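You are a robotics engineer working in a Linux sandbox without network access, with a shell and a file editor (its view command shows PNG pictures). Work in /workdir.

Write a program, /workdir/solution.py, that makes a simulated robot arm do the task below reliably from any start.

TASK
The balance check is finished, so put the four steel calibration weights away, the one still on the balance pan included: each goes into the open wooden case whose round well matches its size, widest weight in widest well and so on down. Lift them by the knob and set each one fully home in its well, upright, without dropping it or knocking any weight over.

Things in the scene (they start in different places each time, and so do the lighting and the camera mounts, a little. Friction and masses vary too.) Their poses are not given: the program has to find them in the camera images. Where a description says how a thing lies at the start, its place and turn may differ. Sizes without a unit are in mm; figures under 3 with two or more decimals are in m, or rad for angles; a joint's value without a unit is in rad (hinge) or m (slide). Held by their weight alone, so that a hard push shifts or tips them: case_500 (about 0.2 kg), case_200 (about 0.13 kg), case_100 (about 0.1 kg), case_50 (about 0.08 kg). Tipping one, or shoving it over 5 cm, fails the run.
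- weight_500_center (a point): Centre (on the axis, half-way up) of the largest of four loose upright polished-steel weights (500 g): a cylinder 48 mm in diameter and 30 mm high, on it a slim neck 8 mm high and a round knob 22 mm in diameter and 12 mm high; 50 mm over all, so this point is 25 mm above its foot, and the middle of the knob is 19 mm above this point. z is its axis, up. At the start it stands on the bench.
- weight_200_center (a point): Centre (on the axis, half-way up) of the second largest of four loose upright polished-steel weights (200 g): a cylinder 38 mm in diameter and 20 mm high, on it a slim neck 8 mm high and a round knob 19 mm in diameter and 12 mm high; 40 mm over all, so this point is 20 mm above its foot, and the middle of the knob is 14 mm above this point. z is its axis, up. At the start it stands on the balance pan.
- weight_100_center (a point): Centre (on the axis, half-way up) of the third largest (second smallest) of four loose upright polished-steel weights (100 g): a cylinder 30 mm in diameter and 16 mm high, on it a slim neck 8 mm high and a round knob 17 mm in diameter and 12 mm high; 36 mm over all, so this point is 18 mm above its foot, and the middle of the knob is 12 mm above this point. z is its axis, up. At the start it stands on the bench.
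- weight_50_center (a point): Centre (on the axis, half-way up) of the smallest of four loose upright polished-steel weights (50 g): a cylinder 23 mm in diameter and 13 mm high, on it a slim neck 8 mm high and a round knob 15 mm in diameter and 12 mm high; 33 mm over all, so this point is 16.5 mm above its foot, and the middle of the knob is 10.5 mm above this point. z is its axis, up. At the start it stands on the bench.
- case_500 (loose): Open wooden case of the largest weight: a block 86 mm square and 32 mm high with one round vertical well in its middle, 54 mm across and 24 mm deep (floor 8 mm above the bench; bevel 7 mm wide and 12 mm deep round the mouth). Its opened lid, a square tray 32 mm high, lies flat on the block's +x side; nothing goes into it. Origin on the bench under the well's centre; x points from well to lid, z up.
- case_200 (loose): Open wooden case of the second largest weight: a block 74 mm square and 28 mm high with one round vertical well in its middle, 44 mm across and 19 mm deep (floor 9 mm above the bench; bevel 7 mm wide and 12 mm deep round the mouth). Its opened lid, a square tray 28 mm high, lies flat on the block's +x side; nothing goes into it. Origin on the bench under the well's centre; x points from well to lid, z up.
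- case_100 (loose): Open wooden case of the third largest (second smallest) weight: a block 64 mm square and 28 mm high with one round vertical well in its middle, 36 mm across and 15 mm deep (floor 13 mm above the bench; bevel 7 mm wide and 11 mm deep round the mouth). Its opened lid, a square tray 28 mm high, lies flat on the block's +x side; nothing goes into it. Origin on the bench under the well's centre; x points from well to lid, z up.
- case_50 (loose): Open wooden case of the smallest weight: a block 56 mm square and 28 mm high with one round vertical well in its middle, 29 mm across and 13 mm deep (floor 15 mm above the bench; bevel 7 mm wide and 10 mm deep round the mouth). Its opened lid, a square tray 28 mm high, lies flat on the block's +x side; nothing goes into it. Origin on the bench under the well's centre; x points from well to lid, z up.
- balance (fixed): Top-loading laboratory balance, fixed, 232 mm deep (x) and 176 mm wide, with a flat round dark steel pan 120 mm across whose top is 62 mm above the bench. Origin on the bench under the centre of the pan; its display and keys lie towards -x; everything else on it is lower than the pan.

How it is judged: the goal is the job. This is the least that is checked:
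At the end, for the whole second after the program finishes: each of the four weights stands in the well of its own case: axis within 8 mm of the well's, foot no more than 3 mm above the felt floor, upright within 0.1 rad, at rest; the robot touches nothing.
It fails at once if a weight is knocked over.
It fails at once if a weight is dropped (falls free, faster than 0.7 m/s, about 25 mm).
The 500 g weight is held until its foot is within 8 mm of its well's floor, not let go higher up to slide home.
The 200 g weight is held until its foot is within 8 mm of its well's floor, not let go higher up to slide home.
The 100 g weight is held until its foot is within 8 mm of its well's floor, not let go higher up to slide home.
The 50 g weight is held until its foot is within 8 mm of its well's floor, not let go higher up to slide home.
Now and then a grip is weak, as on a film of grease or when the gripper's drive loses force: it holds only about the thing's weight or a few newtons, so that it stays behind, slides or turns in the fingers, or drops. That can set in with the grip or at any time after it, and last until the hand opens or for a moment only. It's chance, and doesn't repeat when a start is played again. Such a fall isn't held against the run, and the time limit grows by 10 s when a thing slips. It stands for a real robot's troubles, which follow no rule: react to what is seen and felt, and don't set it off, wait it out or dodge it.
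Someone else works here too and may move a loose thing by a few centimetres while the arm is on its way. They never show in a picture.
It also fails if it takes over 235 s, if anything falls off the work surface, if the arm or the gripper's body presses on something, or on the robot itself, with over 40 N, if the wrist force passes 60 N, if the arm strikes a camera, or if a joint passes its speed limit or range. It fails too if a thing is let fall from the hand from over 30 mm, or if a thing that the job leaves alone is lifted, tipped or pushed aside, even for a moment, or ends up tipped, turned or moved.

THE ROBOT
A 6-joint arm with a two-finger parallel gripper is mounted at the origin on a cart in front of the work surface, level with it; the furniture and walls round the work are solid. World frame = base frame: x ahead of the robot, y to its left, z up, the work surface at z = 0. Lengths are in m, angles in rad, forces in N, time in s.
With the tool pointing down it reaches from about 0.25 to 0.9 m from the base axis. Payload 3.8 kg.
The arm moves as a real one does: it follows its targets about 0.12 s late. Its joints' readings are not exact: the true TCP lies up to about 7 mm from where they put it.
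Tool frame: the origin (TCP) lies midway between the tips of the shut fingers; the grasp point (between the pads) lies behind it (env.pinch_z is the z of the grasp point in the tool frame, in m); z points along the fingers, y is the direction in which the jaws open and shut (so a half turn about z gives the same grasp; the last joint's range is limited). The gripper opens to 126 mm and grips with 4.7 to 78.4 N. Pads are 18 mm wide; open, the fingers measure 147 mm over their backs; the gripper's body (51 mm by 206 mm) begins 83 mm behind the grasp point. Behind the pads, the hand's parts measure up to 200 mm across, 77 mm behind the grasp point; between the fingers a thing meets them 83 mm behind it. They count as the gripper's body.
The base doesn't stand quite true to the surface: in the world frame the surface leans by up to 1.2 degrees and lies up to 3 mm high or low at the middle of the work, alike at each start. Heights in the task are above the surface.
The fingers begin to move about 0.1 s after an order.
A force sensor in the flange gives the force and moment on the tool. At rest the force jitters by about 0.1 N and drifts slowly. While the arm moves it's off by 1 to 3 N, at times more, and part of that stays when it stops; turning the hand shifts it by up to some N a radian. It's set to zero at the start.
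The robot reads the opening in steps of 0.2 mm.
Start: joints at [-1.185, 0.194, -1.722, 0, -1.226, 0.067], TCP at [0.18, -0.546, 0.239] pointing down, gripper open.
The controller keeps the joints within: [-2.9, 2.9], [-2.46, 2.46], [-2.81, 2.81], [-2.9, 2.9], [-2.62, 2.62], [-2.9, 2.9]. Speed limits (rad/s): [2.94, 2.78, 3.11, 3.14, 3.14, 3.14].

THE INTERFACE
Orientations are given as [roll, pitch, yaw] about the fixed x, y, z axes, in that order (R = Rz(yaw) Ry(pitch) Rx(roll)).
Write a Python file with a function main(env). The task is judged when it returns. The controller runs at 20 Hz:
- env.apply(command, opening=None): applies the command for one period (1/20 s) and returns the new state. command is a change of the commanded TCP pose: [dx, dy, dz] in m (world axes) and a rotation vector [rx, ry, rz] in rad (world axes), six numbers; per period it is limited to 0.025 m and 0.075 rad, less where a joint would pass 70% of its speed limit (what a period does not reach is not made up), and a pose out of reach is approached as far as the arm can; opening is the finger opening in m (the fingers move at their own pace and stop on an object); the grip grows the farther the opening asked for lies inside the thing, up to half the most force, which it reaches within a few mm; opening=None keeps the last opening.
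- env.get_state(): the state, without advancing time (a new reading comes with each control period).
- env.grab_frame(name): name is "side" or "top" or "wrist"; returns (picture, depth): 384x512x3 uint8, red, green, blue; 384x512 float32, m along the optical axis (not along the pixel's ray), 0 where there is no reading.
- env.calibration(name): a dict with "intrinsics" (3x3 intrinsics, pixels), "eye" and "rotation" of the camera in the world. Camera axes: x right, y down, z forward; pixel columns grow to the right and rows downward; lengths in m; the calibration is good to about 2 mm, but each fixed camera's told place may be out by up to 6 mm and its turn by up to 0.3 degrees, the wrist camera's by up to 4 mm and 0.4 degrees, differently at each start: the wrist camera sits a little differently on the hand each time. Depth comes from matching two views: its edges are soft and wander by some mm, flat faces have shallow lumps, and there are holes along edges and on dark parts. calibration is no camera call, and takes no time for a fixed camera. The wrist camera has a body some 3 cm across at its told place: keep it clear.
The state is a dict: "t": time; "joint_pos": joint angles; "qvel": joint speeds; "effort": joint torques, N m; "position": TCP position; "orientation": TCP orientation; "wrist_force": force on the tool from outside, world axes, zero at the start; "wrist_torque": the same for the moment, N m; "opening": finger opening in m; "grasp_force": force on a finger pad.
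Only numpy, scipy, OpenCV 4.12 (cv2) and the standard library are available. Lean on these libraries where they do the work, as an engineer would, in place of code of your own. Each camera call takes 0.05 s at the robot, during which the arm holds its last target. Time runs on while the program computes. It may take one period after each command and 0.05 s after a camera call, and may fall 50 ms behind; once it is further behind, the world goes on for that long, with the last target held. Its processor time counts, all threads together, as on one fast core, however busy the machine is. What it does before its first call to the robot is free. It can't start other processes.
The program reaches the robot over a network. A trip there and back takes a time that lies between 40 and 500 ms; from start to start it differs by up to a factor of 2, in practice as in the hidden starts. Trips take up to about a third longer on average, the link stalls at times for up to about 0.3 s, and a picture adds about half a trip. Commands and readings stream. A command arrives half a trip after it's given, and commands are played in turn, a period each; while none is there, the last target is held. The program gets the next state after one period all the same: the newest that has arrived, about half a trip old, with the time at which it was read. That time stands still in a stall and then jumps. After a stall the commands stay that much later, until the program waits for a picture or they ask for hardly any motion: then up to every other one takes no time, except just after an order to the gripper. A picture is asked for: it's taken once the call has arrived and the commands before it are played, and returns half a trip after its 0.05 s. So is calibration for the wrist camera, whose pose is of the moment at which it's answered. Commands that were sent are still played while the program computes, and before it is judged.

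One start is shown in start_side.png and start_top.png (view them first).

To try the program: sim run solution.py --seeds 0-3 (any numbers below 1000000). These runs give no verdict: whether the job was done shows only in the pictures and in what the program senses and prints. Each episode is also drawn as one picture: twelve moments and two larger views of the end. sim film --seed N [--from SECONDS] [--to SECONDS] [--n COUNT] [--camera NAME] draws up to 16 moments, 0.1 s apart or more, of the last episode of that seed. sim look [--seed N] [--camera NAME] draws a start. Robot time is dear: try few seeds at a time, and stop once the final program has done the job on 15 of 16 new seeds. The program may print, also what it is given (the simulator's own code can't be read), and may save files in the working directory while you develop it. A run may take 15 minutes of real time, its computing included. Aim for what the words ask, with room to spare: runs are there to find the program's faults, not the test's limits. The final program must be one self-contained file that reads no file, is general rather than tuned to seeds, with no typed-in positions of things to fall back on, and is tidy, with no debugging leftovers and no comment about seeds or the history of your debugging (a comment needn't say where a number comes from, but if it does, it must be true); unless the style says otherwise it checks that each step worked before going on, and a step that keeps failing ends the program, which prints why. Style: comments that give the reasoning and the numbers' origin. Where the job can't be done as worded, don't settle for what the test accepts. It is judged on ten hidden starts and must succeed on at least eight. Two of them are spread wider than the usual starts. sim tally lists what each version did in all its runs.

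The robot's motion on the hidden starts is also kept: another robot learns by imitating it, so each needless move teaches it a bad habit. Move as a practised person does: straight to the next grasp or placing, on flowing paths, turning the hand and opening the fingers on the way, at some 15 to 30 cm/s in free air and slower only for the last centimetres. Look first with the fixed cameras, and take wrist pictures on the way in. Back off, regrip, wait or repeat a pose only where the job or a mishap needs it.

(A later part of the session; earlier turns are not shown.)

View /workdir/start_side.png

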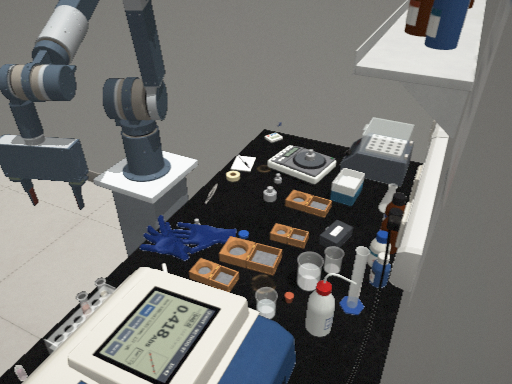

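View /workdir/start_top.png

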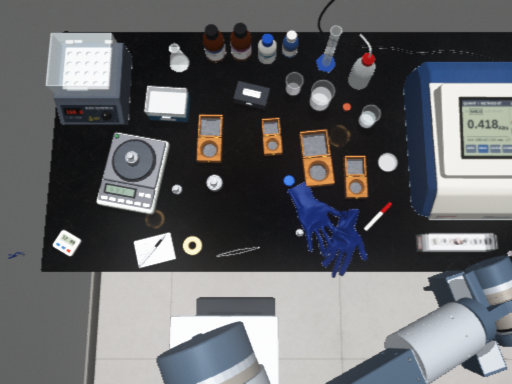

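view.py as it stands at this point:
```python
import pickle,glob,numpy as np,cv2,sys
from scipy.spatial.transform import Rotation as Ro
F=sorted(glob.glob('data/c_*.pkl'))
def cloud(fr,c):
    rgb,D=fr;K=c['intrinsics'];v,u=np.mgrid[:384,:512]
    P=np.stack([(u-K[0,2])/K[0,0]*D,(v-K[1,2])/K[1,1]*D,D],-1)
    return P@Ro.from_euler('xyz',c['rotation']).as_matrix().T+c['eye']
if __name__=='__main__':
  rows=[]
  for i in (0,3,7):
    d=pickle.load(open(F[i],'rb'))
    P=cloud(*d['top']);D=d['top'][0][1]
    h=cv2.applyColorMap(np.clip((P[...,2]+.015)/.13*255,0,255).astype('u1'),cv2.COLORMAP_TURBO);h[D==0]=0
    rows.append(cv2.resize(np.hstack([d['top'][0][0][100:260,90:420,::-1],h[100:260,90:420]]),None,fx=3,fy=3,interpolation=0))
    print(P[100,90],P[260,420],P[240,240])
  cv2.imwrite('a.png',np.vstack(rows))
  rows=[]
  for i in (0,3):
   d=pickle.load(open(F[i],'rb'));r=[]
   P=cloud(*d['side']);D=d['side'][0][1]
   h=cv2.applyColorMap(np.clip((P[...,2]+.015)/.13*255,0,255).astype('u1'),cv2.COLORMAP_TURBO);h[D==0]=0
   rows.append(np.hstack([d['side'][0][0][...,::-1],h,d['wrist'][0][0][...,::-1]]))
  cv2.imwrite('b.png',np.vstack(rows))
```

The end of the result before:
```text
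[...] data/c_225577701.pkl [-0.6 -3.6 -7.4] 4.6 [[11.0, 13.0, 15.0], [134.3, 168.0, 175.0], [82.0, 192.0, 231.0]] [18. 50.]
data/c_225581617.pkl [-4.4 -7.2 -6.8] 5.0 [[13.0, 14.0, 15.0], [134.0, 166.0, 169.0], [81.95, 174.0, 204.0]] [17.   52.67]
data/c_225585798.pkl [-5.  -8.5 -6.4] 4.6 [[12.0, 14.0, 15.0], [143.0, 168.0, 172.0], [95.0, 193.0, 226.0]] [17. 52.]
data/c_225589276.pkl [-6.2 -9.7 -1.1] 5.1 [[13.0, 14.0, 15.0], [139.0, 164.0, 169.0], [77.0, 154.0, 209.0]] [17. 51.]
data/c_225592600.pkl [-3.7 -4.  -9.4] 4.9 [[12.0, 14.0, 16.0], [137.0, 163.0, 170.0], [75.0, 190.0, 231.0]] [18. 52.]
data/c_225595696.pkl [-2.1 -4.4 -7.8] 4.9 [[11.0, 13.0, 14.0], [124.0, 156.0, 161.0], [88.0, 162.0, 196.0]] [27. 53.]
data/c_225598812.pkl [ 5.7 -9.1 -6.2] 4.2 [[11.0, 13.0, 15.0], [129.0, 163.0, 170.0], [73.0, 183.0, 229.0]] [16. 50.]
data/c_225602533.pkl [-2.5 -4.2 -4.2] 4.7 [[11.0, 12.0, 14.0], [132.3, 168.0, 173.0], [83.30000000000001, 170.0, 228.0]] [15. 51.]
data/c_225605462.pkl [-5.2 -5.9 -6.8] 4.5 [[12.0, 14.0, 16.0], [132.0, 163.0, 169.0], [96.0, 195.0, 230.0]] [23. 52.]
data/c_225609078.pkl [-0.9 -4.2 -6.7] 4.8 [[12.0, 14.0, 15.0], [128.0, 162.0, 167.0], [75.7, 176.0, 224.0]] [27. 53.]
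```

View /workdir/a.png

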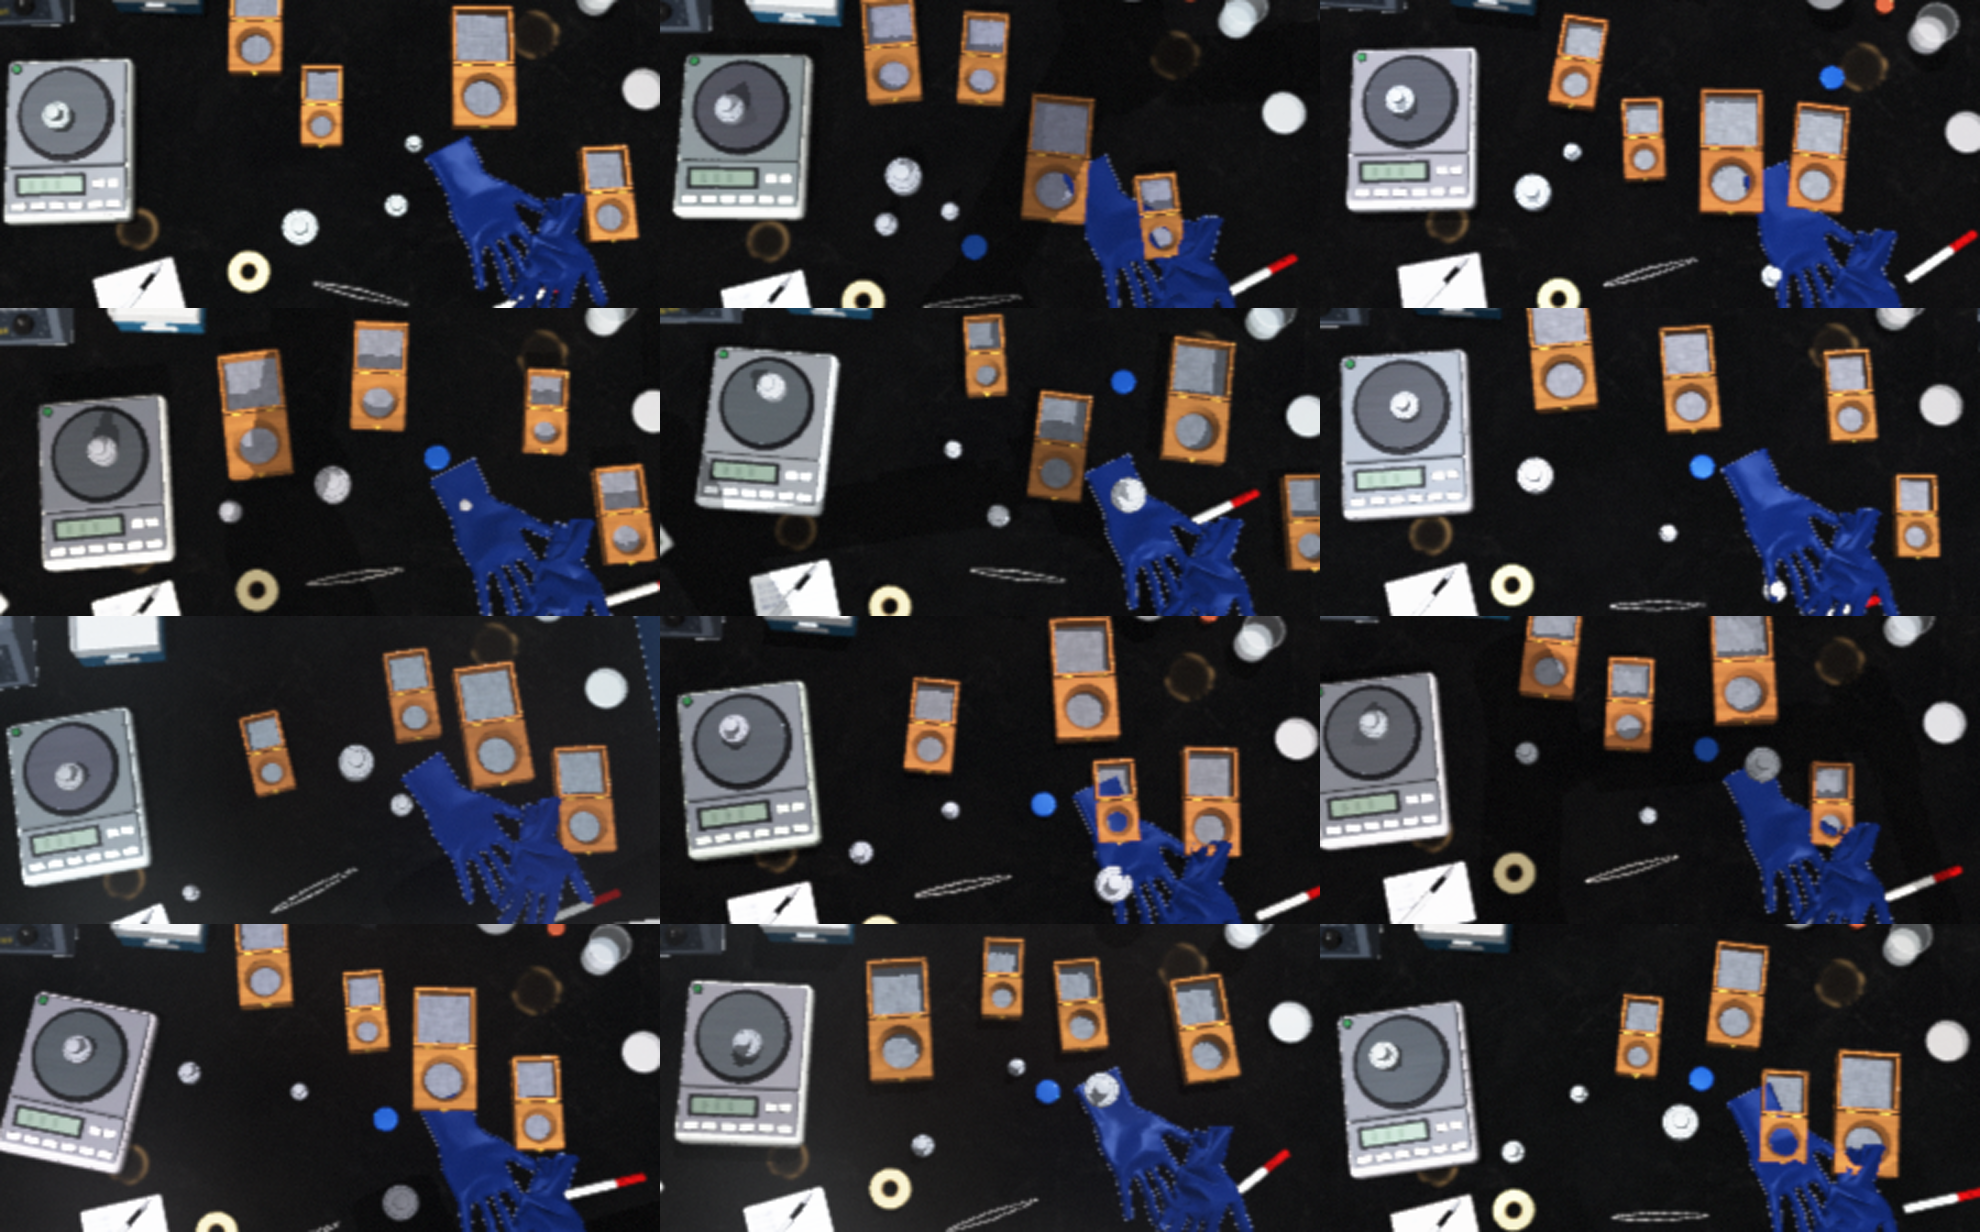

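```bash
cd /workdir; cat > p1.py <<'E'
"""Put four steel calibration weights away, each into the well of its own wooden case.

The top camera finds everything to within a centimetre.  One wrist picture on
the way in to each grasp and each placing brings that down to about a
millimetre; since hand and target are seen together, the arm's own position
error drops out.  Touch confirms the grasp and the seating.
"""
import itertools
from collections import namedtuple

import cv2
import numpy as np
from scipy import ndimage, optimize
from scipy.spatial.transform import Rotation

cv2.setNumThreads(1)

# ---------------------------------------------------------------- the things
# All sizes in this block are from the task description.
Kind = namedtuple("Kind", "name radius body knob_radius block case_height well_radius floor bevel_depth")
KINDS = (
    Kind("500 g", 0.0240, 0.030, 0.0110, 0.086, 0.032, 0.0270, 0.008, 0.012),
    Kind("200 g", 0.0190, 0.020, 0.0095, 0.074, 0.028, 0.0220, 0.009, 0.012),
    Kind("100 g", 0.0150, 0.016, 0.0085, 0.064, 0.028, 0.0180, 0.013, 0.011),
    Kind("50 g", 0.0115, 0.013, 0.0075, 0.056, 0.028, 0.0145, 0.015, 0.010),
)
ON_PAN = KINDS[1]
NECK, KNOB = 0.008, 0.012           # heights, alike for all four weights
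BEVEL_WIDTH = 0.007
PAN_HEIGHT = 0.062
BALANCE_SIZE = (0.176, 0.232)
REACH = (0.25, 0.90)

UP = np.array([0.0, 0.0, 1.0])


class Failure(Exception):
    """A step that cannot be made to work; the text says why."""


# ------------------------------------------------------------------ pictures
class View:
    """One picture with the pose of its camera, and its pixels sorted by material."""

    def __init__(self, frame, intrinsics, eye, rotation):
        self.rgb, self.depth = frame
        self.K, self.eye, self.R = intrinsics, np.asarray(eye), rotation
        hue, sat, val = cv2.split(cv2.cvtColor(self.rgb, cv2.COLOR_RGB2HSV))
        # Hue and saturation hardly change in shadow, so brightness is only used
        # to tell things from the black bench.
        self.wood = (hue >= 7) & (hue <= 22) & (sat > 95) & (val > 50)
        self.blue = (hue >= 100) & (hue <= 130) & (sat > 110) & (val > 35)
        self.grey = (sat < 70) & (val > 65)
        self.value = val

    def project(self, points):
        local = (points - self.eye) @ self.R
        return local[..., :2] / local[..., 2:] * self.K[[0, 1], [0, 1]] + self.K[:2, 2]

    def rays(self, pixels):
        """World directions through pixels, scaled to unit length along the optical axis."""
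        flat = (np.asarray(pixels) - self.K[:2, 2]) / self.K[[0, 1], [0, 1]]
        return np.concatenate([flat, np.ones_like(flat[..., :1])], -1) @ self.R.T

    def at_height(self, pixels, z):
        rays = self.rays(pixels)
        return self.eye + rays * ((z - self.eye[2]) / rays[..., 2:])

    def cloud(self, step=1):
        """World point of every step-th pixel; NaN where there is no depth."""
        rows, cols = np.mgrid[:self.depth.shape[0]:step, :self.depth.shape[1]:step]
        depth = self.depth[::step, ::step]
        return self.eye + self.rays(np.stack([cols, rows], -1)) * np.where(depth > 0, depth, np.nan)[..., None]

    def from_above(self, image, centre, yaw, cells, cell):
        """Resample an image onto a level square grid: columns along yaw, rows to its left."""
        axes = rot_z(yaw)[:, :2] * cell
        corner = centre - axes.sum(1) * (cells - 1) / 2
        homography = self.K @ self.R.T @ np.column_stack([axes, corner - self.eye])
        return cv2.warpPerspective(image, homography, (cells, cells),
                                   flags=cv2.INTER_LINEAR | cv2.WARP_INVERSE_MAP)


def rot_z(yaw):
    return Rotation.from_euler("z", yaw).as_matrix()


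def euler_matrix(angles):
    return Rotation.from_euler("xyz", angles).as_matrix()


def blobs(mask, least):
    """Pixel coordinates (column, row) of each connected part of at least `least` pixels."""
    count, labels, stats, _ = cv2.connectedComponentsWithStats(mask.astype(np.uint8), connectivity=4)
    for i in range(1, count):
        x, y, w, h, area = stats[i]
        if area >= least:
            yield np.argwhere(labels[y:y + h, x:x + w] == i)[:, ::-1] + (x, y)


def in_reach(point):
    return REACH[0] < np.hypot(point[0], point[1]) < REACH[1]


# ------------------------------------------------- overview from the top camera
class Overview:
    """The bench plane and the height of everything on it, as the top camera has them."""

    def __init__(self, view):
        self.view = view
        self.points = view.cloud()
        x, y, z = np.moveaxis(self.points, -1, 0)
        # The bench is within 3 mm and 1.2 degrees of z = 0; the camera adds some mm.
        bare = (np.abs(z) < 0.025) & (view.value < 65) & (np.hypot(x, y) < REACH[1])
        p = self.points[bare][::7]
        basis = np.column_stack([np.ones(len(p)), p[:, :2]])
        self.plane = np.linalg.lstsq(basis, p[:, 2], rcond=None)[0]
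        self.height = z - self.bench(self.points)

    def bench(self, point):
        return self.plane[0] + point[..., :2] @ self.plane[1:]

    def smooth_height(self, sigma):
        known = np.isfinite(self.height).astype(np.float32)
        total = cv2.GaussianBlur(np.nan_to_num(self.height).astype(np.float32), (0, 0), sigma)
        return total / np.maximum(cv2.GaussianBlur(known, (0, 0), sigma), 1e-3)

    def locate(self, pixels, height):
        """Where pixels lie if they show something this high above the bench."""
        rough = self.view.at_height(np.mean(pixels, 0), height)
        return self.view.at_height(pixels, self.bench(rough) + height)


Case = namedtuple("Case", "origin yaw")
CELL = 0.002                        # grid of the template search
LID_WALL = 0.005


def case_template(kind):
    """+1 on wood, -1 on felt and on a margin round the case; also the well's cell."""
    half, margin = kind.block / 2, 0.008
    reach = round((half + margin) / CELL)
    y, x = np.mgrid[-reach:reach + 1, -reach:reach + round(kind.block / CELL) + 1] * CELL
    wood = (np.abs(y) <= half) & (np.abs(x - half) <= kind.block)
    wood &= np.hypot(x, y) > kind.well_radius
    wood &= np.maximum(np.abs(x - kind.block), np.abs(y)) > half - LID_WALL
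    template = np.where(wood, 0.5 / wood.sum(), -0.5 / (~wood).sum())
    return template.astype(np.float32), reach


TEMPLATES = {kind: case_template(kind) for kind in KINDS}


def match_cases(view, hidden, centre, yaws, kinds, span):
    """Best (score, Case) for each kind in a square of side `span` round centre, a point at lid height.

    A perfect match scores 1; hidden pixels count neither for nor against.
    """
    evidence = np.where(hidden, 0, np.where(view.wood, 1, -1)).astype(np.float32)
    cells = int(span / CELL)
    best = {}
    for yaw in yaws:
        plan = view.from_above(evidence, centre, yaw, cells, CELL)
        for kind in kinds:
            template, well = TEMPLATES[kind]
            _, score, _, corner = cv2.minMaxLoc(cv2.matchTemplate(plan, template, cv2.TM_CCORR))
            if kind not in best or score > best[kind][0]:
                offset = (np.add(corner, well) - (cells - 1) / 2) * CELL
                best[kind] = score, Case(centre + rot_z(yaw) @ (*offset, -kind.case_height), yaw)
    return best


def find_cases(top):
    """All four cases: the way of dealing the wooden patches to the four sizes that matches best."""
    view = top.view
    found = {kind: [] for kind in KINDS}
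    low_wood = view.wood & ~(top.height > 0.07)
    for pixels in blobs(cv2.morphologyEx(low_wood.astype(np.uint8), cv2.MORPH_CLOSE, np.ones((2, 2))), 120):
        points = top.locate(pixels, KINDS[-1].case_height)
        centre = points.mean(0)
        if not in_reach(centre):
            continue
        _, size, angle = cv2.minAreaRect((points[:, :2] * 1000).astype(np.float32))
        yaws = np.radians(angle) + np.arange(4) * np.pi / 2
        span = max(max(size) / 1000 + 0.06, 0.22)
        for kind, match in match_cases(view, view.blue, centre, yaws, KINDS, span).items():
            found[kind].append(match)

    def apart(deal):
        return all(np.linalg.norm(a.origin - b.origin) > 0.045
                   for (_, a), (_, b) in itertools.combinations(deal, 2))

    deals = itertools.product(*(sorted(found[k], key=lambda m: -m[0])[:4] for k in KINDS))
    deal = max(filter(apart, deals), key=lambda d: sum(score for score, _ in d), default=None)
    if deal is None:
        raise Failure("the top camera does not show four wooden cases")
    DBG['case']=[round(s,2) for s,_ in deal]
    return {kind: case for kind, (_, case) in zip(KINDS, deal)}


def case_covers(kind, case, point, margin=0.0):
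    x, y, _ = (point - case.origin) @ rot_z(case.yaw)
    return abs(x - kind.block / 2) < kind.block + margin and abs(y) < kind.block / 2 + margin


def find_pan_weight(top):
    """Foot of the weight on the balance: the highest point of the plateau of the balance's size."""
    height = top.smooth_height(1.5)
    plateau = cv2.morphologyEx(((height > 0.035) & (height < 0.12)).astype(np.uint8) & ~top.view.blue,
                               cv2.MORPH_OPEN, np.ones((7, 7)))

    def misfit(pixels):
        points = top.locate(pixels, PAN_HEIGHT)
        size = np.sort(cv2.minAreaRect((points[:, :2] * 1000).astype(np.float32))[1]) / 1000
        level = np.median(height[pixels[:, 1], pixels[:, 0]])
        return np.abs(size - BALANCE_SIZE).sum() + 2 * abs(level - PAN_HEIGHT) + (not in_reach(points.mean(0)))

    balance = min(blobs(plateau, 1000), key=misfit, default=None)
    if balance is None:
        raise Failure("the top camera does not show the balance")
    peak = balance[np.argmax(height[balance[:, 1], balance[:, 0]])]
    return top.locate([peak], PAN_HEIGHT + ON_PAN.body + NECK)[0] - UP * (ON_PAN.body + NECK)


Spot = namedtuple("Spot", "point radius doubt")


def steel_spots(top, cases):
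    """Small round grey patches that stand up from the bench, most weight-like first."""
    view, height = top.view, top.smooth_height(1.0)
    solid = cv2.morphologyEx(view.grey.astype(np.uint8), cv2.MORPH_OPEN, cv2.getStructuringElement(cv2.MORPH_CROSS, (3, 3)))
    spots = []
    for pixels in blobs(solid, 8):
        if len(pixels) > 400:
            continue
        points = top.locate(pixels, 0.025)
        centre, radius = cv2.minEnclosingCircle((points[:, :2] * 1000).astype(np.float32))
        point = np.array([*centre, 0.0]) / 1000
        point[2] = top.bench(point)
        if not in_reach(point) or any(case_covers(k, c, point) for k, c in cases.items()):
            continue
        spread = np.linalg.eigvalsh(np.cov(points[:, :2].T))
        col, row = np.round(pixels.mean(0)).astype(int)
        rise = height[pixels[:, 1], pixels[:, 0]].max()
        around = np.median(height[max(row - 12, 0):row + 13, max(col - 12, 0):col + 13])
        DBG.setdefault('s',[]).append(((col,row),point.round(3),round(radius,1),np.sqrt(spread[0]/spread[1]).round(2),round(rise*1000),round(around*1000),len(pixels)))
    return spots
DBG={}
E
cat > t1.py <<'E'
import pickle,glob,time
from p1 import *
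F=sorted(glob.glob('data/c_*.pkl'));ims=[]
for i,f in enumerate(F):
    d=pickle.load(open(f,'rb'));fr,c=d['top'];t=time.time();DBG.clear()
    v=View(fr,c['intrinsics'],c['eye'],euler_matrix(c['rotation']));top=Overview(v)
    cs=find_cases(top);pw=find_pan_weight(top);steel_spots(top,cs)
    print(i,round(time.time()-t,3),DBG['case'],pw.round(3))
    for s in DBG['s']:print('    ',s[1],*s[2:])
    im=fr[0][...,::-1].copy()
    for k,c in cs.items():
        p=v.project(c.origin+UP*.028).round().astype(int);q=v.project(c.origin+rot_z(c.yaw)@[k.block,0,.028]).round().astype(int)
        cv2.line(im,p,q,(0,255,0));cv2.putText(im,k.name[:-2],q,0,.35,(0,255,255))
    cv2.circle(im,v.project(pw+UP*.028).round().astype(int),2,(0,0,255),-1)
    for s in DBG['s']:cv2.circle(im,s[0],9,(255,0,255))
    ims.append(im[50:280,70:440])
ims+=[ims[0]*0]*4
cv2.imwrite('a.png',np.vstack([np.hstack(ims[i:i+5]) for i in range(0,30,5)]))
E
python3 t1.py
```

View /workdir/a.png

```text
0 0.074 [0.74, 0.71, 0.69, 0.64] [0.609 0.269 0.056]
     [ 0.75   0.419 -0.007] 17.3 0.19 59 51 20
     [ 0.619 -0.507 -0.002] 32.4 0.96 14 5 322
     [ 0.563 -0.03  -0.004] 16.7 0.96 23 1 91
     [ 0.521 -0.327 -0.003] 38.6 0.2 14 2 130
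     [ 0.522  0.056 -0.005] 12.8 0.93 18 -2 56
     [ 0.493 -0.032 -0.004] 26.7 0.97 48 4 238
     [ 0.401  0.098 -0.005] 29.4 1.0 18 5 217
     [ 0.362 -0.036 -0.004] 9.1 0.41 3 0 16
     [ 0.28  -0.723 -0.001] 26.7 0.15 465 206 53
     [ 0.209 -0.805 -0.   ] 11.9 0.47 604 605 28
     [ 0.016 -0.577 -0.001] 4.1 0.85 698 698 8
1 0.068 [0.76, 0.6, 0.71, 0.71] [0.594 0.328 0.059]
     [ 0.873 -0.21  -0.004] 40.4 0.67 50 15 347
     [ 0.762 -0.447 -0.003] 42.2 0.7 44 22 397
     [ 0.79   0.413 -0.004] 43.7 0.11 96 91 80
     [ 0.736  0.509 -0.004] 4.7 0.84 44 9 8
     [ 0.612 -0.497 -0.002] 31.7 0.97 11 0 321
     [ 0.522  0.014 -0.002] 26.0 0.97 40 4 229
     [ 0.478 -0.064 -0.002] 12.6 0.89 22 1 52
     [ 0.452 -0.138 -0.002] 15.9 0.98 28 0 92
     [ 0.381 -0.463 -0.001] 39.0 0.2 8 -1 133
     [ 0.356 -0.12  -0.001] 10.9 0.35 0 -2 19
     [ 0.325  0.057 -0.001] 26.2 0.98 17 5 184
     [ 0.327 -0.021 -0.001] 10.5 0.4 7 1 20
     [ 0.193 -0.805  0.001] 31.8 0.74 616 603 231
     [ 0.006 -0.556  0.001] 5.6 0.84 697 695 14
     [-0.048 -0.577  0.002] 4.6 0.92 695 694 12
2 0.06 [0.75, 0.69, 0.76, 0.74] [0.577 0.257 0.061]
     [ 0.767 -0.458  0.005] 42.1 0.69 57 29 400
     [ 0.739  0.438 -0.003] 15.9 0.29 49 39 29
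     [ 0.617 -0.509  0.006] 31.9 0.96 14 3 320
     [0.458 0.054 0.001] 26.6 0.98 40 1 232
     [ 0.416 -0.437  0.006] 37.0 0.22 26 3 130
     [ 0.428 -0.063  0.003] 12.4 0.93 18 1 54
     [ 0.418 -0.185  0.004] 16.7 0.91 26 0 93
     [ 0.376 -0.123  0.003] 7.7 0.45 -4 -2 13
     [ 0.373 -0.108  0.003] 4.8 0.58 -1 -2 8
     [0.337 0.082 0.002] 30.6 0.95 19 5 249
     [ 0.356 -0.026  0.002] 17.2 0.3 5 -1 36
     [ 0.265 -0.822  0.01 ] 18.1 0.32 616 609 38
     [ 0.202 -0.808  0.01 ] 30.0 0.76 612 604 210
3 0.059 [0.75, 0.68, 0.74, 0.71] [0.573 0.256 0.062]
     [ 0.772 -0.454  0.002] 42.4 0.67 53 27 377
     [ 0.8    0.409 -0.001] 43.5 0.12 95 89 78
     [ 0.747  0.435 -0.001] 16.0 0.29 43 31 29
     [ 0.62  -0.504  0.003] 32.0 0.95 11 4 312
     [ 0.513 -0.218  0.002] 13.3 0.79 27 13 49
     [ 0.45  -0.107  0.002] 26.1 0.96 44 4 220
     [0.464 0.08  0.001] 11.9 0.98 16 -3 52
     [ 0.404 -0.436  0.003] 30.7 0.24 18 4 100
     [0.401 0.108 0.001] 27.0 0.96 18 7 185
     [ 0.362 -0.039  0.002] 9.2 0.54 5 1 19
     [ 0.217 -0.807  0.005] 36.1 0.83 615 606 280
     [ 0.133 -0.81   0.005] 14.5 0.37 624 638 34
     [ 0.036 -0.551  0.004] 5.7 0.84 697 695 14
     [-0.017 -0.571  0.005] 4.3 0.77 695 695 8
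4 0.062 [0.74, 0.6, 0.73, 0.71] [0.636 0.272 0.054]
     [ 0.872 -0.218 -0.008] 40.3 0.71 54 17 348
     [ 0.76  -0.455 -0.006] 42.6 0.69 50 28 394
     [ 0.759  0.47  -0.01 ] 9.4 0.48 68 67 17
     [ 0.739  0.408 -0.01 ] 29.6 0.17 53 22 56
     [ 0.608 -0.504 -0.005] 31.5 0.96 12 4 315
     [ 0.524 -0.423 -0.005] 38.6 0.99 19 12 375
     [ 0.512 -0.057 -0.006] 26.4 0.98 43 4 234
     [ 0.429  0.002 -0.006] 16.6 0.98 25 2 95
     [ 0.419 -0.062 -0.005] 12.8 0.94 19 -1 58
     [ 0.373 -0.472 -0.003] 39.0 0.2 10 1 136
     [ 0.337  0.076 -0.005] 30.3 0.95 19 5 276
     [ 0.33  -0.02  -0.005] 4.7 0.57 6 1 8
     [ 0.185 -0.807 -0.   ] 27.9 0.58 609 603 158
     [-0.   -0.56  0.  ] 4.0 0.85 693 694 8
     [-0.029 -0.775  0.001] 9.8 0.36 400 423 17
5 0.056 [0.71, 0.72, 0.75, 0.71] [0.591 0.288 0.054]
     [ 0.766 -0.456 -0.005] 42.3 0.67 50 20 373
     [ 0.742  0.496 -0.01 ] 12.8 0.36 43 22 23
     [ 0.614 -0.506 -0.004] 31.4 0.97 15 3 300
     [ 0.564 -0.229 -0.005] 13.3 0.94 21 2 56
     [ 0.515  0.02  -0.007] 17.0 0.98 27 0 92
     [ 0.443 -0.428 -0.004] 32.5 0.24 21 2 106
     [ 0.445  0.037 -0.006] 26.4 0.99 48 7 228
     [ 0.338  0.077 -0.006] 30.5 0.98 16 5 262
     [ 0.315 -0.016 -0.006] 9.2 0.4 7 -1 16
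     [ 0.134 -0.817 -0.   ] 18.2 0.52 630 635 64
     [ 0.037 -0.554 -0.001] 4.5 0.84 695 694 10
     [-0.014 -0.575 -0.001] 4.3 0.76 694 694 8
6 0.065 [0.69, 0.71, 0.73, 0.69] [0.624 0.276 0.063]
     [ 0.768 -0.454  0.006] 42.4 0.69 46 24 394
     [ 0.741  0.469 -0.   ] 33.6 0.16 57 47 64
     [ 0.617 -0.507  0.007] 32.0 0.96 19 6 310
     [ 0.554 -0.092  0.004] 26.9 0.96 45 4 227
     [ 0.465 -0.211  0.005] 16.3 0.89 30 12 86
     [0.455 0.067 0.003] 13.4 0.95 23 1 62
     [ 0.41  -0.437  0.006] 35.7 0.23 12 -1 122
     [ 0.387 -0.026  0.003] 6.1 0.54 0 -2 9
     [0.382 0.001 0.003] 12.3 0.38 -3 -2 24
     [0.341 0.091 0.002] 31.1 0.96 16 3 298
     [ 0.139 -0.82   0.009] 31.1 0.65 619 608 194
     [ 0.108 -0.818  0.009] 19.5 0.2 600 597 36
     [-0.022 -0.563  0.007] 4.1 0.85 693 695 8
7 0.064 [0.76, 0.71, 0.77, 0.59] [0.611 0.302 0.071]
     [ 0.765 -0.451  0.012] 41.7 0.69 47 25 396
     [0.79  0.404 0.01 ] 44.3 0.13 92 87 100
     [0.737 0.432 0.009] 16.6 0.27 36 25 32
     [ 0.701 -0.332  0.012] 38.6 0.96 18 8 353
     [ 0.618 -0.5    0.012] 30.9 0.98 14 4 311
     [ 0.556 -0.014  0.01 ] 12.9 0.93 17 -1 55
     [ 0.523 -0.221  0.011] 14.5 0.88 24 12 71
     [0.49  0.167 0.01 ] 26.1 0.96 50 7 238
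     [ 0.405 -0.458  0.012] 38.6 0.2 11 3 131
     [ 0.405 -0.092  0.01 ] 7.6 0.52 5 3 14
     [ 0.386 -0.003  0.01 ] 7.5 0.63 3 0 17
     [0.381 0.012 0.01 ] 4.4 0.81 3 1 8
     [0.328 0.075 0.01 ] 29.5 0.99 19 8 248
     [ 0.202 -0.824  0.012] 32.4 0.85 612 604 243
     [ 0.115 -0.83   0.012] 8.4 0.29 628 636 12
8 0.064 [0.72, 0.74, 0.72, 0.64] [0.6   0.304 0.063]
     [ 0.765 -0.457  0.004] 42.9 0.67 49 18 390
     [ 0.762  0.464 -0.   ] 7.9 0.56 66 64 14
     [0.741 0.38  0.   ] 6.4 0.62 58 41 11
     [0.742 0.414 0.   ] 8.0 0.57 53 37 14
     [ 0.741  0.444 -0.   ] 6.4 0.62 46 30 11
     [ 0.614 -0.506  0.005] 31.6 0.96 9 2 304
     [ 0.504 -0.171  0.004] 17.0 0.94 28 2 97
     [ 0.405 -0.431  0.005] 29.0 0.28 20 3 102
     [0.434 0.024 0.003] 26.5 0.97 46 6 238
     [ 0.425 -0.043  0.003] 13.0 0.97 16 1 59
     [ 0.282 -0.825  0.007] 19.5 0.47 614 604 59
     [0.348 0.067 0.003] 30.2 0.97 18 6 266
     [ 0.357 -0.026  0.003] 4.5 0.81 3 -2 8
     [ 0.237 -0.76   0.007] 38.6 0.1 619 599 72
     [ 0.214 -0.808  0.007] 26.6 0.54 607 602 113
     [ 0.039 -0.569  0.007] 6.1 0.92 694 694 17
     [-0.016 -0.592  0.007] 5.7 0.84 696 693 16
9 0.057 [0.75, 0.64, 0.74, 0.68] [0.581 0.259 0.062]
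     [ 0.802  0.406 -0.002] 43.8 0.11 95 92 76
     [ 0.774 -0.45   0.002] 42.8 0.68 53 28 379
     [ 0.748  0.363 -0.002] 20.9 0.23 51 35 38
     [ 0.621 -0.503  0.003] 31.3 0.97 16 7 304
     [0.585 0.041 0.001] 27.0 0.96 44 4 229
     [ 0.547 -0.151  0.002] 12.9 0.94 16 -1 54
     [0.452 0.027 0.002] 16.8 0.94 30 0 94
     [0.365 0.083 0.002] 29.7 0.96 17 5 237
     [ 0.367 -0.465  0.005] 38.2 0.2 12 4 129
     [ 0.228 -0.797  0.007] 30.4 0.74 612 602 223
     [ 0.147 -0.802  0.008] 9.9 0.25 623 637 14
     [ 0.052 -0.545  0.007] 4.3 0.77 693 694 8
     [-0.001 -0.566  0.007] 4.0 0.85 692 693 8
10 0.072 [0.71, 0.71, 0.72, 0.68] [0.598 0.271 0.059]
     [ 0.765 -0.452 -0.003] 42.1 0.69 50 25 381
     [ 0.809  0.316 -0.003] 10.3 0.39 39 16 16
     [ 0.763  0.472 -0.003] 9.5 0.38 71 66 13
     [ 0.742  0.441 -0.003] 26.9 0.18 48 30 49
     [ 0.744  0.403 -0.003] 4.8 0.85 47 40 8
     [ 0.616 -0.502 -0.002] 31.7 0.98 16 4 303
     [ 0.546  0.069 -0.002] 12.9 0.91 21 0 54
     [ 0.446 -0.423 -0.002] 33.0 0.23 27 0 101
     [ 0.435  0.133 -0.002] 27.4 0.93 44 5 243
     [ 0.431 -0.048 -0.002] 16.4 0.96 27 0 89
     [ 0.4   -0.11  -0.002] 13.1 0.31 3 0 24
     [ 0.359  0.057 -0.002] 29.8 0.99 16 5 218
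     [ 0.371 -0.021 -0.002] 23.2 0.24 6 0 47
     [ 0.135 -0.826 -0.   ] 32.0 0.62 638 616 178
     [ 0.102 -0.822 -0.   ] 18.5 0.23 608 599 39
     [ 0.027 -0.551 -0.   ] 4.2 0.85 694 695 8
11 0.06 [0.72, 0.71, 0.79, 0.73] [0.55  0.266 0.062]
     [ 0.868 -0.217  0.001] 41.1 0.7 47 17 350
     [ 0.785  0.435 -0.002] 12.6 0.35 92 88 21
     [ 0.786  0.397 -0.002] 18.9 0.23 92 89 31
     [ 0.627 -0.375  0.004] 37.3 0.96 20 12 337
     [ 0.607 -0.504  0.004] 31.7 0.97 13 4 325
     [ 0.448 -0.154  0.003] 26.0 0.97 47 6 233
     [ 0.441 -0.074  0.003] 16.2 0.97 27 0 95
     [0.427 0.135 0.002] 12.5 0.95 20 1 57
     [ 0.378 -0.445  0.006] 36.0 0.21 32 -1 127
     [0.349 0.067 0.003] 27.5 0.99 18 9 211
     [ 0.202 -0.808  0.009] 27.0 0.47 607 600 124
     [ 0.024 -0.565  0.008] 4.5 0.91 693 693 12
12 0.059 [0.73, 0.66, 0.65, 0.71] [0.624 0.259 0.05 ]
     [ 0.766 -0.467 -0.006] 42.7 0.69 50 29 347
     [ 0.742  0.364 -0.013] 5.1 0.61 44 35 8
     [ 0.615 -0.515 -0.005] 31.9 0.97 12 4 300
     [ 0.514 -0.114 -0.008] 26.9 0.98 42 3 227
     [ 0.481  0.124 -0.01 ] 28.0 0.94 18 4 181
     [ 0.397 -0.463 -0.004] 37.6 0.21 12 -1 126
     [ 0.426 -0.019 -0.008] 13.1 0.91 17 0 56
     [ 0.421  0.083 -0.009] 16.4 1.0 24 -1 95
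     [ 0.424  0.229 -0.01 ] 4.6 0.81 5 4 8
     [ 0.246 -0.833 -0.   ] 61.4 0.28 617 606 297
     [ 0.364 -0.133 -0.007] 4.6 0.81 -1 -1 8
     [ 0.354 -0.045 -0.008] 12.2 0.38 -2 0 24
     [ 0.276 -0.692 -0.001] 10.6 0.38 410 372 18
13 0.054 [0.64, 0.73, 0.54, 0.72] [0.588 0.292 0.059]
     [ 0.77  -0.441 -0.003] 41.9 0.69 53 25 377
     [ 0.617 -0.494 -0.003] 31.4 0.97 18 5 306
     [ 0.54   0.031 -0.003] 12.9 0.92 19 -1 54
     [ 0.5   -0.113 -0.003] 26.3 0.97 49 4 223
     [ 0.458  0.121 -0.003] 16.4 0.97 27 0 93
     [ 0.377  0.117 -0.003] 30.0 0.99 17 6 249
     [ 0.387 -0.457 -0.002] 38.4 0.2 11 3 129
     [ 0.367 -0.036 -0.002] 9.1 0.45 1 0 17
     [ 0.135 -0.806 -0.001] 26.9 0.67 618 611 156
     [ 0.103 -0.811 -0.001] 6.2 0.59 594 592 13
14 0.059 [0.72, 0.72, 0.69, 0.72] [0.598 0.328 0.059]
     [ 0.772 -0.446 -0.003] 42.6 0.68 52 20 389
     [ 0.801  0.397 -0.004] 27.2 0.19 94 90 50
     [ 0.749  0.367 -0.004] 11.2 0.41 42 36 20
     [ 0.748  0.453 -0.004] 4.8 0.84 43 30 8
     [ 0.62  -0.497 -0.002] 31.3 0.98 14 3 306
     [ 0.553 -0.166 -0.003] 12.6 0.96 17 -2 53
     [ 0.465 -0.137 -0.002] 16.2 0.99 24 1 91
     [ 0.439 -0.002 -0.003] 26.1 0.99 48 4 231
     [ 0.38   0.071 -0.002] 30.3 0.95 19 6 247
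     [ 0.357 -0.033 -0.002] 9.2 0.4 3 -1 16
     [ 0.336 -0.33  -0.002] 6.2 0.56 36 34 11
     [ 0.322 -0.278 -0.002] 17.3 0.45 52 6 55
     [ 0.211 -0.795 -0.001] 22.2 0.44 605 602 74
     [ 0.034 -0.561 -0.001] 4.5 0.62 694 695 8
15 0.064 [0.78, 0.71, 0.76, 0.58] [0.607 0.263 0.063]
     [ 0.872 -0.22   0.002] 41.5 0.67 48 17 356
     [0.76  0.464 0.   ] 9.4 0.48 73 66 17
     [0.739 0.387 0.   ] 15.7 0.24 52 41 21
     [ 0.611 -0.507  0.004] 31.8 0.96 16 6 317
     [0.524 0.026 0.003] 27.2 0.92 43 5 235
     [ 0.475 -0.038  0.003] 12.5 0.98 16 -2 56
     [0.457 0.049 0.003] 16.1 0.96 27 1 90
     [ 0.376 -0.446  0.005] 30.6 0.24 17 2 102
     [0.353 0.078 0.003] 29.9 0.96 19 7 241
     [ 0.225 -0.814  0.007] 41.7 0.77 615 605 390
     [ 0.14  -0.819  0.007] 22.9 0.67 626 622 113
     [ 0.04  -0.548  0.006] 4.0 0.85 692 691 8
     [-0.013 -0.568  0.007] 3.9 0.85 691 692 8
16 0.058 [0.75, 0.71, 0.74, 0.76] [0.588 0.282 0.059]
     [ 0.741  0.423 -0.004] 8.0 0.57 54 49 14
     [ 0.767 -0.459  0.003] 42.5 0.68 57 30 393
     [ 0.741  0.375 -0.004] 8.0 0.57 56 47 14
     [ 0.616 -0.509  0.003] 31.3 0.98 14 3 311
     [ 0.549  0.045 -0.001] 13.2 0.94 18 1 59
     [ 0.488  0.095 -0.001] 27.0 0.94 43 5 236
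     [ 0.425 -0.459  0.003] 39.1 0.2 11 1 131
     [ 0.404 -0.12   0.001] 6.1 0.65 1 -1 11
     [ 0.395 -0.242  0.002] 15.6 0.92 34 11 75
     [ 0.376 -0.036  0.   ] 14.3 0.35 -2 -2 30
     [ 0.343  0.045 -0.001] 30.5 0.97 20 6 268
     [ 0.14  -0.819  0.007] 28.4 0.71 624 611 175
     [ 0.109 -0.803  0.007] 5.8 0.61 598 597 11
     [ 0.109 -0.825  0.007] 10.7 0.4 597 593 24
17 0.056 [0.72, 0.74, 0.75, 0.63] [0.617 0.28  0.055]
     [ 0.869 -0.217 -0.005] 41.0 0.7 50 11 348
     [ 0.785  0.407 -0.01 ] 44.9 0.1 96 89 71
     [ 0.757 -0.457 -0.003] 42.3 0.69 50 24 396
     [ 0.607 -0.506 -0.001] 32.6 0.96 10 2 317
     [ 0.514 -0.048 -0.004] 12.6 0.94 19 -1 52
     [ 0.488 -0.205 -0.003] 26.0 0.95 47 13 214
     [ 0.477  0.045 -0.005] 15.9 0.98 30 2 89
     [ 0.379  0.073 -0.004] 26.9 0.97 18 6 186
     [ 0.383 -0.446 -0.   ] 36.1 0.21 31 0 118
     [ 0.344  0.018 -0.004] 4.5 0.81 5 1 8
     [ 0.207 -0.817  0.004] 41.0 0.85 618 609 395
     [ 0.125 -0.824  0.005] 20.6 0.75 614 621 103
     [ 0.022 -0.552  0.003] 4.6 0.91 698 696 12
18 0.055 [0.74, 0.7, 0.69, 0.64] [0.567 0.243 0.055]
     [ 0.839 -0.1   -0.006] 44.4 0.53 37 30 274
     [ 0.837  0.306 -0.009] 5.0 0.77 24 14 8
     [ 0.615 -0.511 -0.002] 32.2 0.95 11 2 332
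     [ 0.524 -0.062 -0.005] 26.3 0.95 43 1 224
     [ 0.491 -0.244 -0.003] 7.9 0.9 25 14 22
     [ 0.491  0.081 -0.006] 16.0 0.91 25 0 88
     [ 0.362 -0.461 -0.001] 36.9 0.21 21 3 128
     [ 0.204 -0.789  0.001] 5.7 0.51 602 602 10
     [ 0.003 -0.561  0.001] 5.7 0.67 698 697 12
19 0.058 [0.72, 0.77, 0.7, 0.71] [0.627 0.259 0.054]
     [ 0.763 -0.455 -0.007] 42.1 0.69 53 28 392
     [ 0.612 -0.504 -0.005] 31.9 0.98 12 4 321
     [ 0.555  0.    -0.007] 13.4 0.91 21 -1 56
     [ 0.493 -0.25  -0.005] 25.4 0.95 44 21 199
     [ 0.473 -0.366 -0.005] 29.3 0.27 13 2 92
     [ 0.461 -0.067 -0.006] 15.4 0.96 27 3 80
     [ 0.383 -0.041 -0.005] 4.6 0.81 0 0 8
     [ 0.331  0.081 -0.005] 29.9 0.94 14 2 221
     [ 0.194 -0.797 -0.001] 38.3 0.83 621 613 352
     [ 0.11  -0.803 -0.   ] 21.4 0.72 631 626 106
     [ 0.082 -0.794 -0.   ] 4.3 0.78 601 607 8
20 0.056 [0.75, 0.74, 0.61, 0.69] [0.6   0.234 0.056]
     [ 0.766 -0.462  0.   ] 42.1 0.69 51 27 383
     [ 0.739  0.396 -0.008] 48.4 0.1 53 39 92
     [ 0.664 -0.379 -0.   ] 31.4 0.93 22 10 237
     [ 0.615 -0.512  0.001] 31.3 0.97 10 1 303
     [ 0.518  0.064 -0.005] 27.0 0.98 44 6 232
     [ 0.436 -0.121 -0.003] 12.9 0.93 20 -1 57
     [ 0.366  0.094 -0.005] 30.5 0.97 15 4 269
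     [ 0.355 -0.266 -0.001] 16.2 0.65 28 8 66
     [ 0.336 -0.047 -0.003] 4.5 0.81 3 0 8
     [ 0.327 -0.365 -0.   ] 6.0 0.66 34 31 11
     [ 0.323 -0.341 -0.   ] 8.2 0.45 34 33 15
     [ 0.124 -0.84   0.005] 25.2 0.7 630 620 134
     [ 0.092 -0.844  0.005] 6.9 0.57 601 597 14
21 0.061 [0.69, 0.65, 0.74, 0.73] [0.578 0.26  0.057]
     [ 0.762 -0.461  0.002] 43.8 0.67 48 23 387
     [ 0.838  0.307 -0.006] 5.1 0.77 33 17 8
     [ 0.61  -0.511  0.003] 32.7 0.95 14 4 304
     [ 0.76   0.464 -0.007] 12.8 0.4 69 64 24
     [ 0.554 -0.135 -0.001] 27.2 0.93 50 7 223
     [ 0.483 -0.19  -0.   ] 16.4 0.95 23 2 85
     [ 0.402  0.12  -0.003] 12.8 0.89 20 0 56
     [ 0.365 -0.003 -0.002] 11.1 0.4 2 -1 21
     [ 0.3   -0.402  0.002] 25.9 0.29 16 5 75
     [ 0.217 -0.824  0.006] 36.1 0.77 616 607 255
     [ 0.321  0.083 -0.002] 30.4 0.96 14 4 262
     [ 0.212 -0.667  0.005] 4.6 0.79 393 393 8
     [-0.012 -0.592  0.005] 4.2 0.84 697 695 8
22 0.059 [0.73, 0.61, 0.78, 0.56] [0.59  0.27  0.065]
     [0.789 0.411 0.001] 37.3 0.12 91 88 67
     [ 0.763 -0.455  0.007] 42.9 0.71 50 22 344
     [ 0.614 -0.504  0.008] 31.7 0.97 12 3 319
     [ 0.498 -0.022  0.006] 12.4 0.92 21 3 54
     [0.436 0.097 0.005] 16.2 0.97 26 0 95
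     [ 0.403 -0.248  0.008] 26.2 0.87 47 21 213
     [ 0.402 -0.082  0.007] 4.5 0.81 2 1 8
     [0.383 0.005 0.006] 12.0 0.35 1 0 23
     [ 0.381 -0.476  0.009] 38.7 0.2 9 0 132
     [0.324 0.067 0.006] 27.1 0.99 21 8 204
     [ 0.28  -0.727  0.012] 16.5 0.25 404 356 32
     [ 0.202 -0.823  0.013] 29.6 0.69 610 602 207
     [ 0.016 -0.58   0.012] 4.0 0.86 694 693 8
23 0.059 [0.73, 0.71, 0.77, 0.57] [0.585 0.287 0.058]
     [ 0.771 -0.46  -0.   ] 42.5 0.65 51 29 364
     [ 0.766  0.466 -0.005] 9.4 0.48 69 66 17
     [ 0.747  0.439 -0.005] 6.2 0.69 48 38 11
     [ 0.745  0.411 -0.004] 18.7 0.25 45 36 35
     [ 0.622 -0.509 -0.   ] 31.9 0.95 13 3 308
     [ 0.557  0.084 -0.003] 15.4 0.92 26 -1 77
     [ 0.552 -0.249 -0.001] 25.1 0.98 46 11 195
     [ 0.474 -0.09  -0.002] 12.2 0.99 21 1 51
     [ 0.384 -0.017 -0.002] 12.5 0.33 1 -1 24
     [ 0.384 -0.456 -0.   ] 35.7 0.2 13 0 110
     [ 0.285 -0.726  0.001] 16.9 0.25 425 337 32
     [ 0.135 -0.846  0.002] 33.8 0.63 632 613 205
     [ 0.099 -0.848  0.002] 4.5 0.76 598 598 8
     [ 0.023 -0.57   0.001] 4.2 0.86 695 695 8
     [-0.029 -0.59   0.001] 4.5 0.7 695 696 9
24 0.059 [0.71, 0.7, 0.71, 0.71] [0.589 0.281 0.054]
     [ 0.769 -0.46  -0.002] 42.3 0.69 53 22 390
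     [ 0.744  0.455 -0.01 ] 35.3 0.13 52 42 53
     [ 0.745  0.362 -0.009] 6.4 0.56 52 45 9
     [ 0.619 -0.51  -0.002] 31.9 0.96 11 4 321
     [ 0.572  0.132 -0.007] 16.8 0.9 28 2 87
     [ 0.55  -0.024 -0.005] 12.0 0.98 14 -1 52
     [ 0.425 -0.43  -0.001] 36.1 0.21 20 2 119
     [ 0.398 -0.169 -0.003] 24.6 0.96 47 4 202
     [ 0.35   0.082 -0.005] 30.7 0.95 19 6 256
     [ 0.361 -0.073 -0.004] 7.7 0.45 2 0 13
     [ 0.324  0.002 -0.005] 5.9 0.78 2 0 11
     [ 0.315  0.02  -0.005] 12.3 0.35 4 0 24
     [ 0.203 -0.81   0.002] 34.7 0.89 616 608 302
     [ 0.115 -0.818  0.003] 17.6 0.65 617 628 75
25 0.055 [0.73, 0.69, 0.73, 0.71] [0.591 0.267 0.059]
     [ 0.875 -0.205 -0.001] 37.4 0.77 49 12 220
     [ 0.768 -0.449  0.001] 42.5 0.74 49 26 330
     [ 0.792  0.394 -0.004] 27.2 0.18 95 87 46
     [ 0.648 -0.37   0.001] 37.2 0.99 16 9 322
     [ 0.618 -0.501  0.002] 32.1 0.96 13 1 308
     [ 0.561 -0.106 -0.   ] 12.5 0.98 17 0 51
     [ 0.525 -0.225  0.   ] 25.8 0.97 41 14 203
     [ 0.451  0.03  -0.001] 16.7 0.91 25 -1 90
     [ 0.42   0.238 -0.002] 4.9 0.76 -2 1 10
     [ 0.389 -0.433  0.002] 24.1 0.32 19 4 79
     [ 0.39   0.076 -0.001] 31.1 0.94 17 3 247
     [ 0.367 -0.115  0.   ] 7.8 0.45 8 1 13
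     [ 0.338 -0.026 -0.   ] 4.8 0.57 5 1 8
     [ 0.334 -0.012 -0.001] 6.1 0.65 6 1 11
     [ 0.204 -0.816  0.005] 34.6 0.86 618 608 275
     [ 0.119 -0.822  0.006] 13.3 0.46 627 636 32
```

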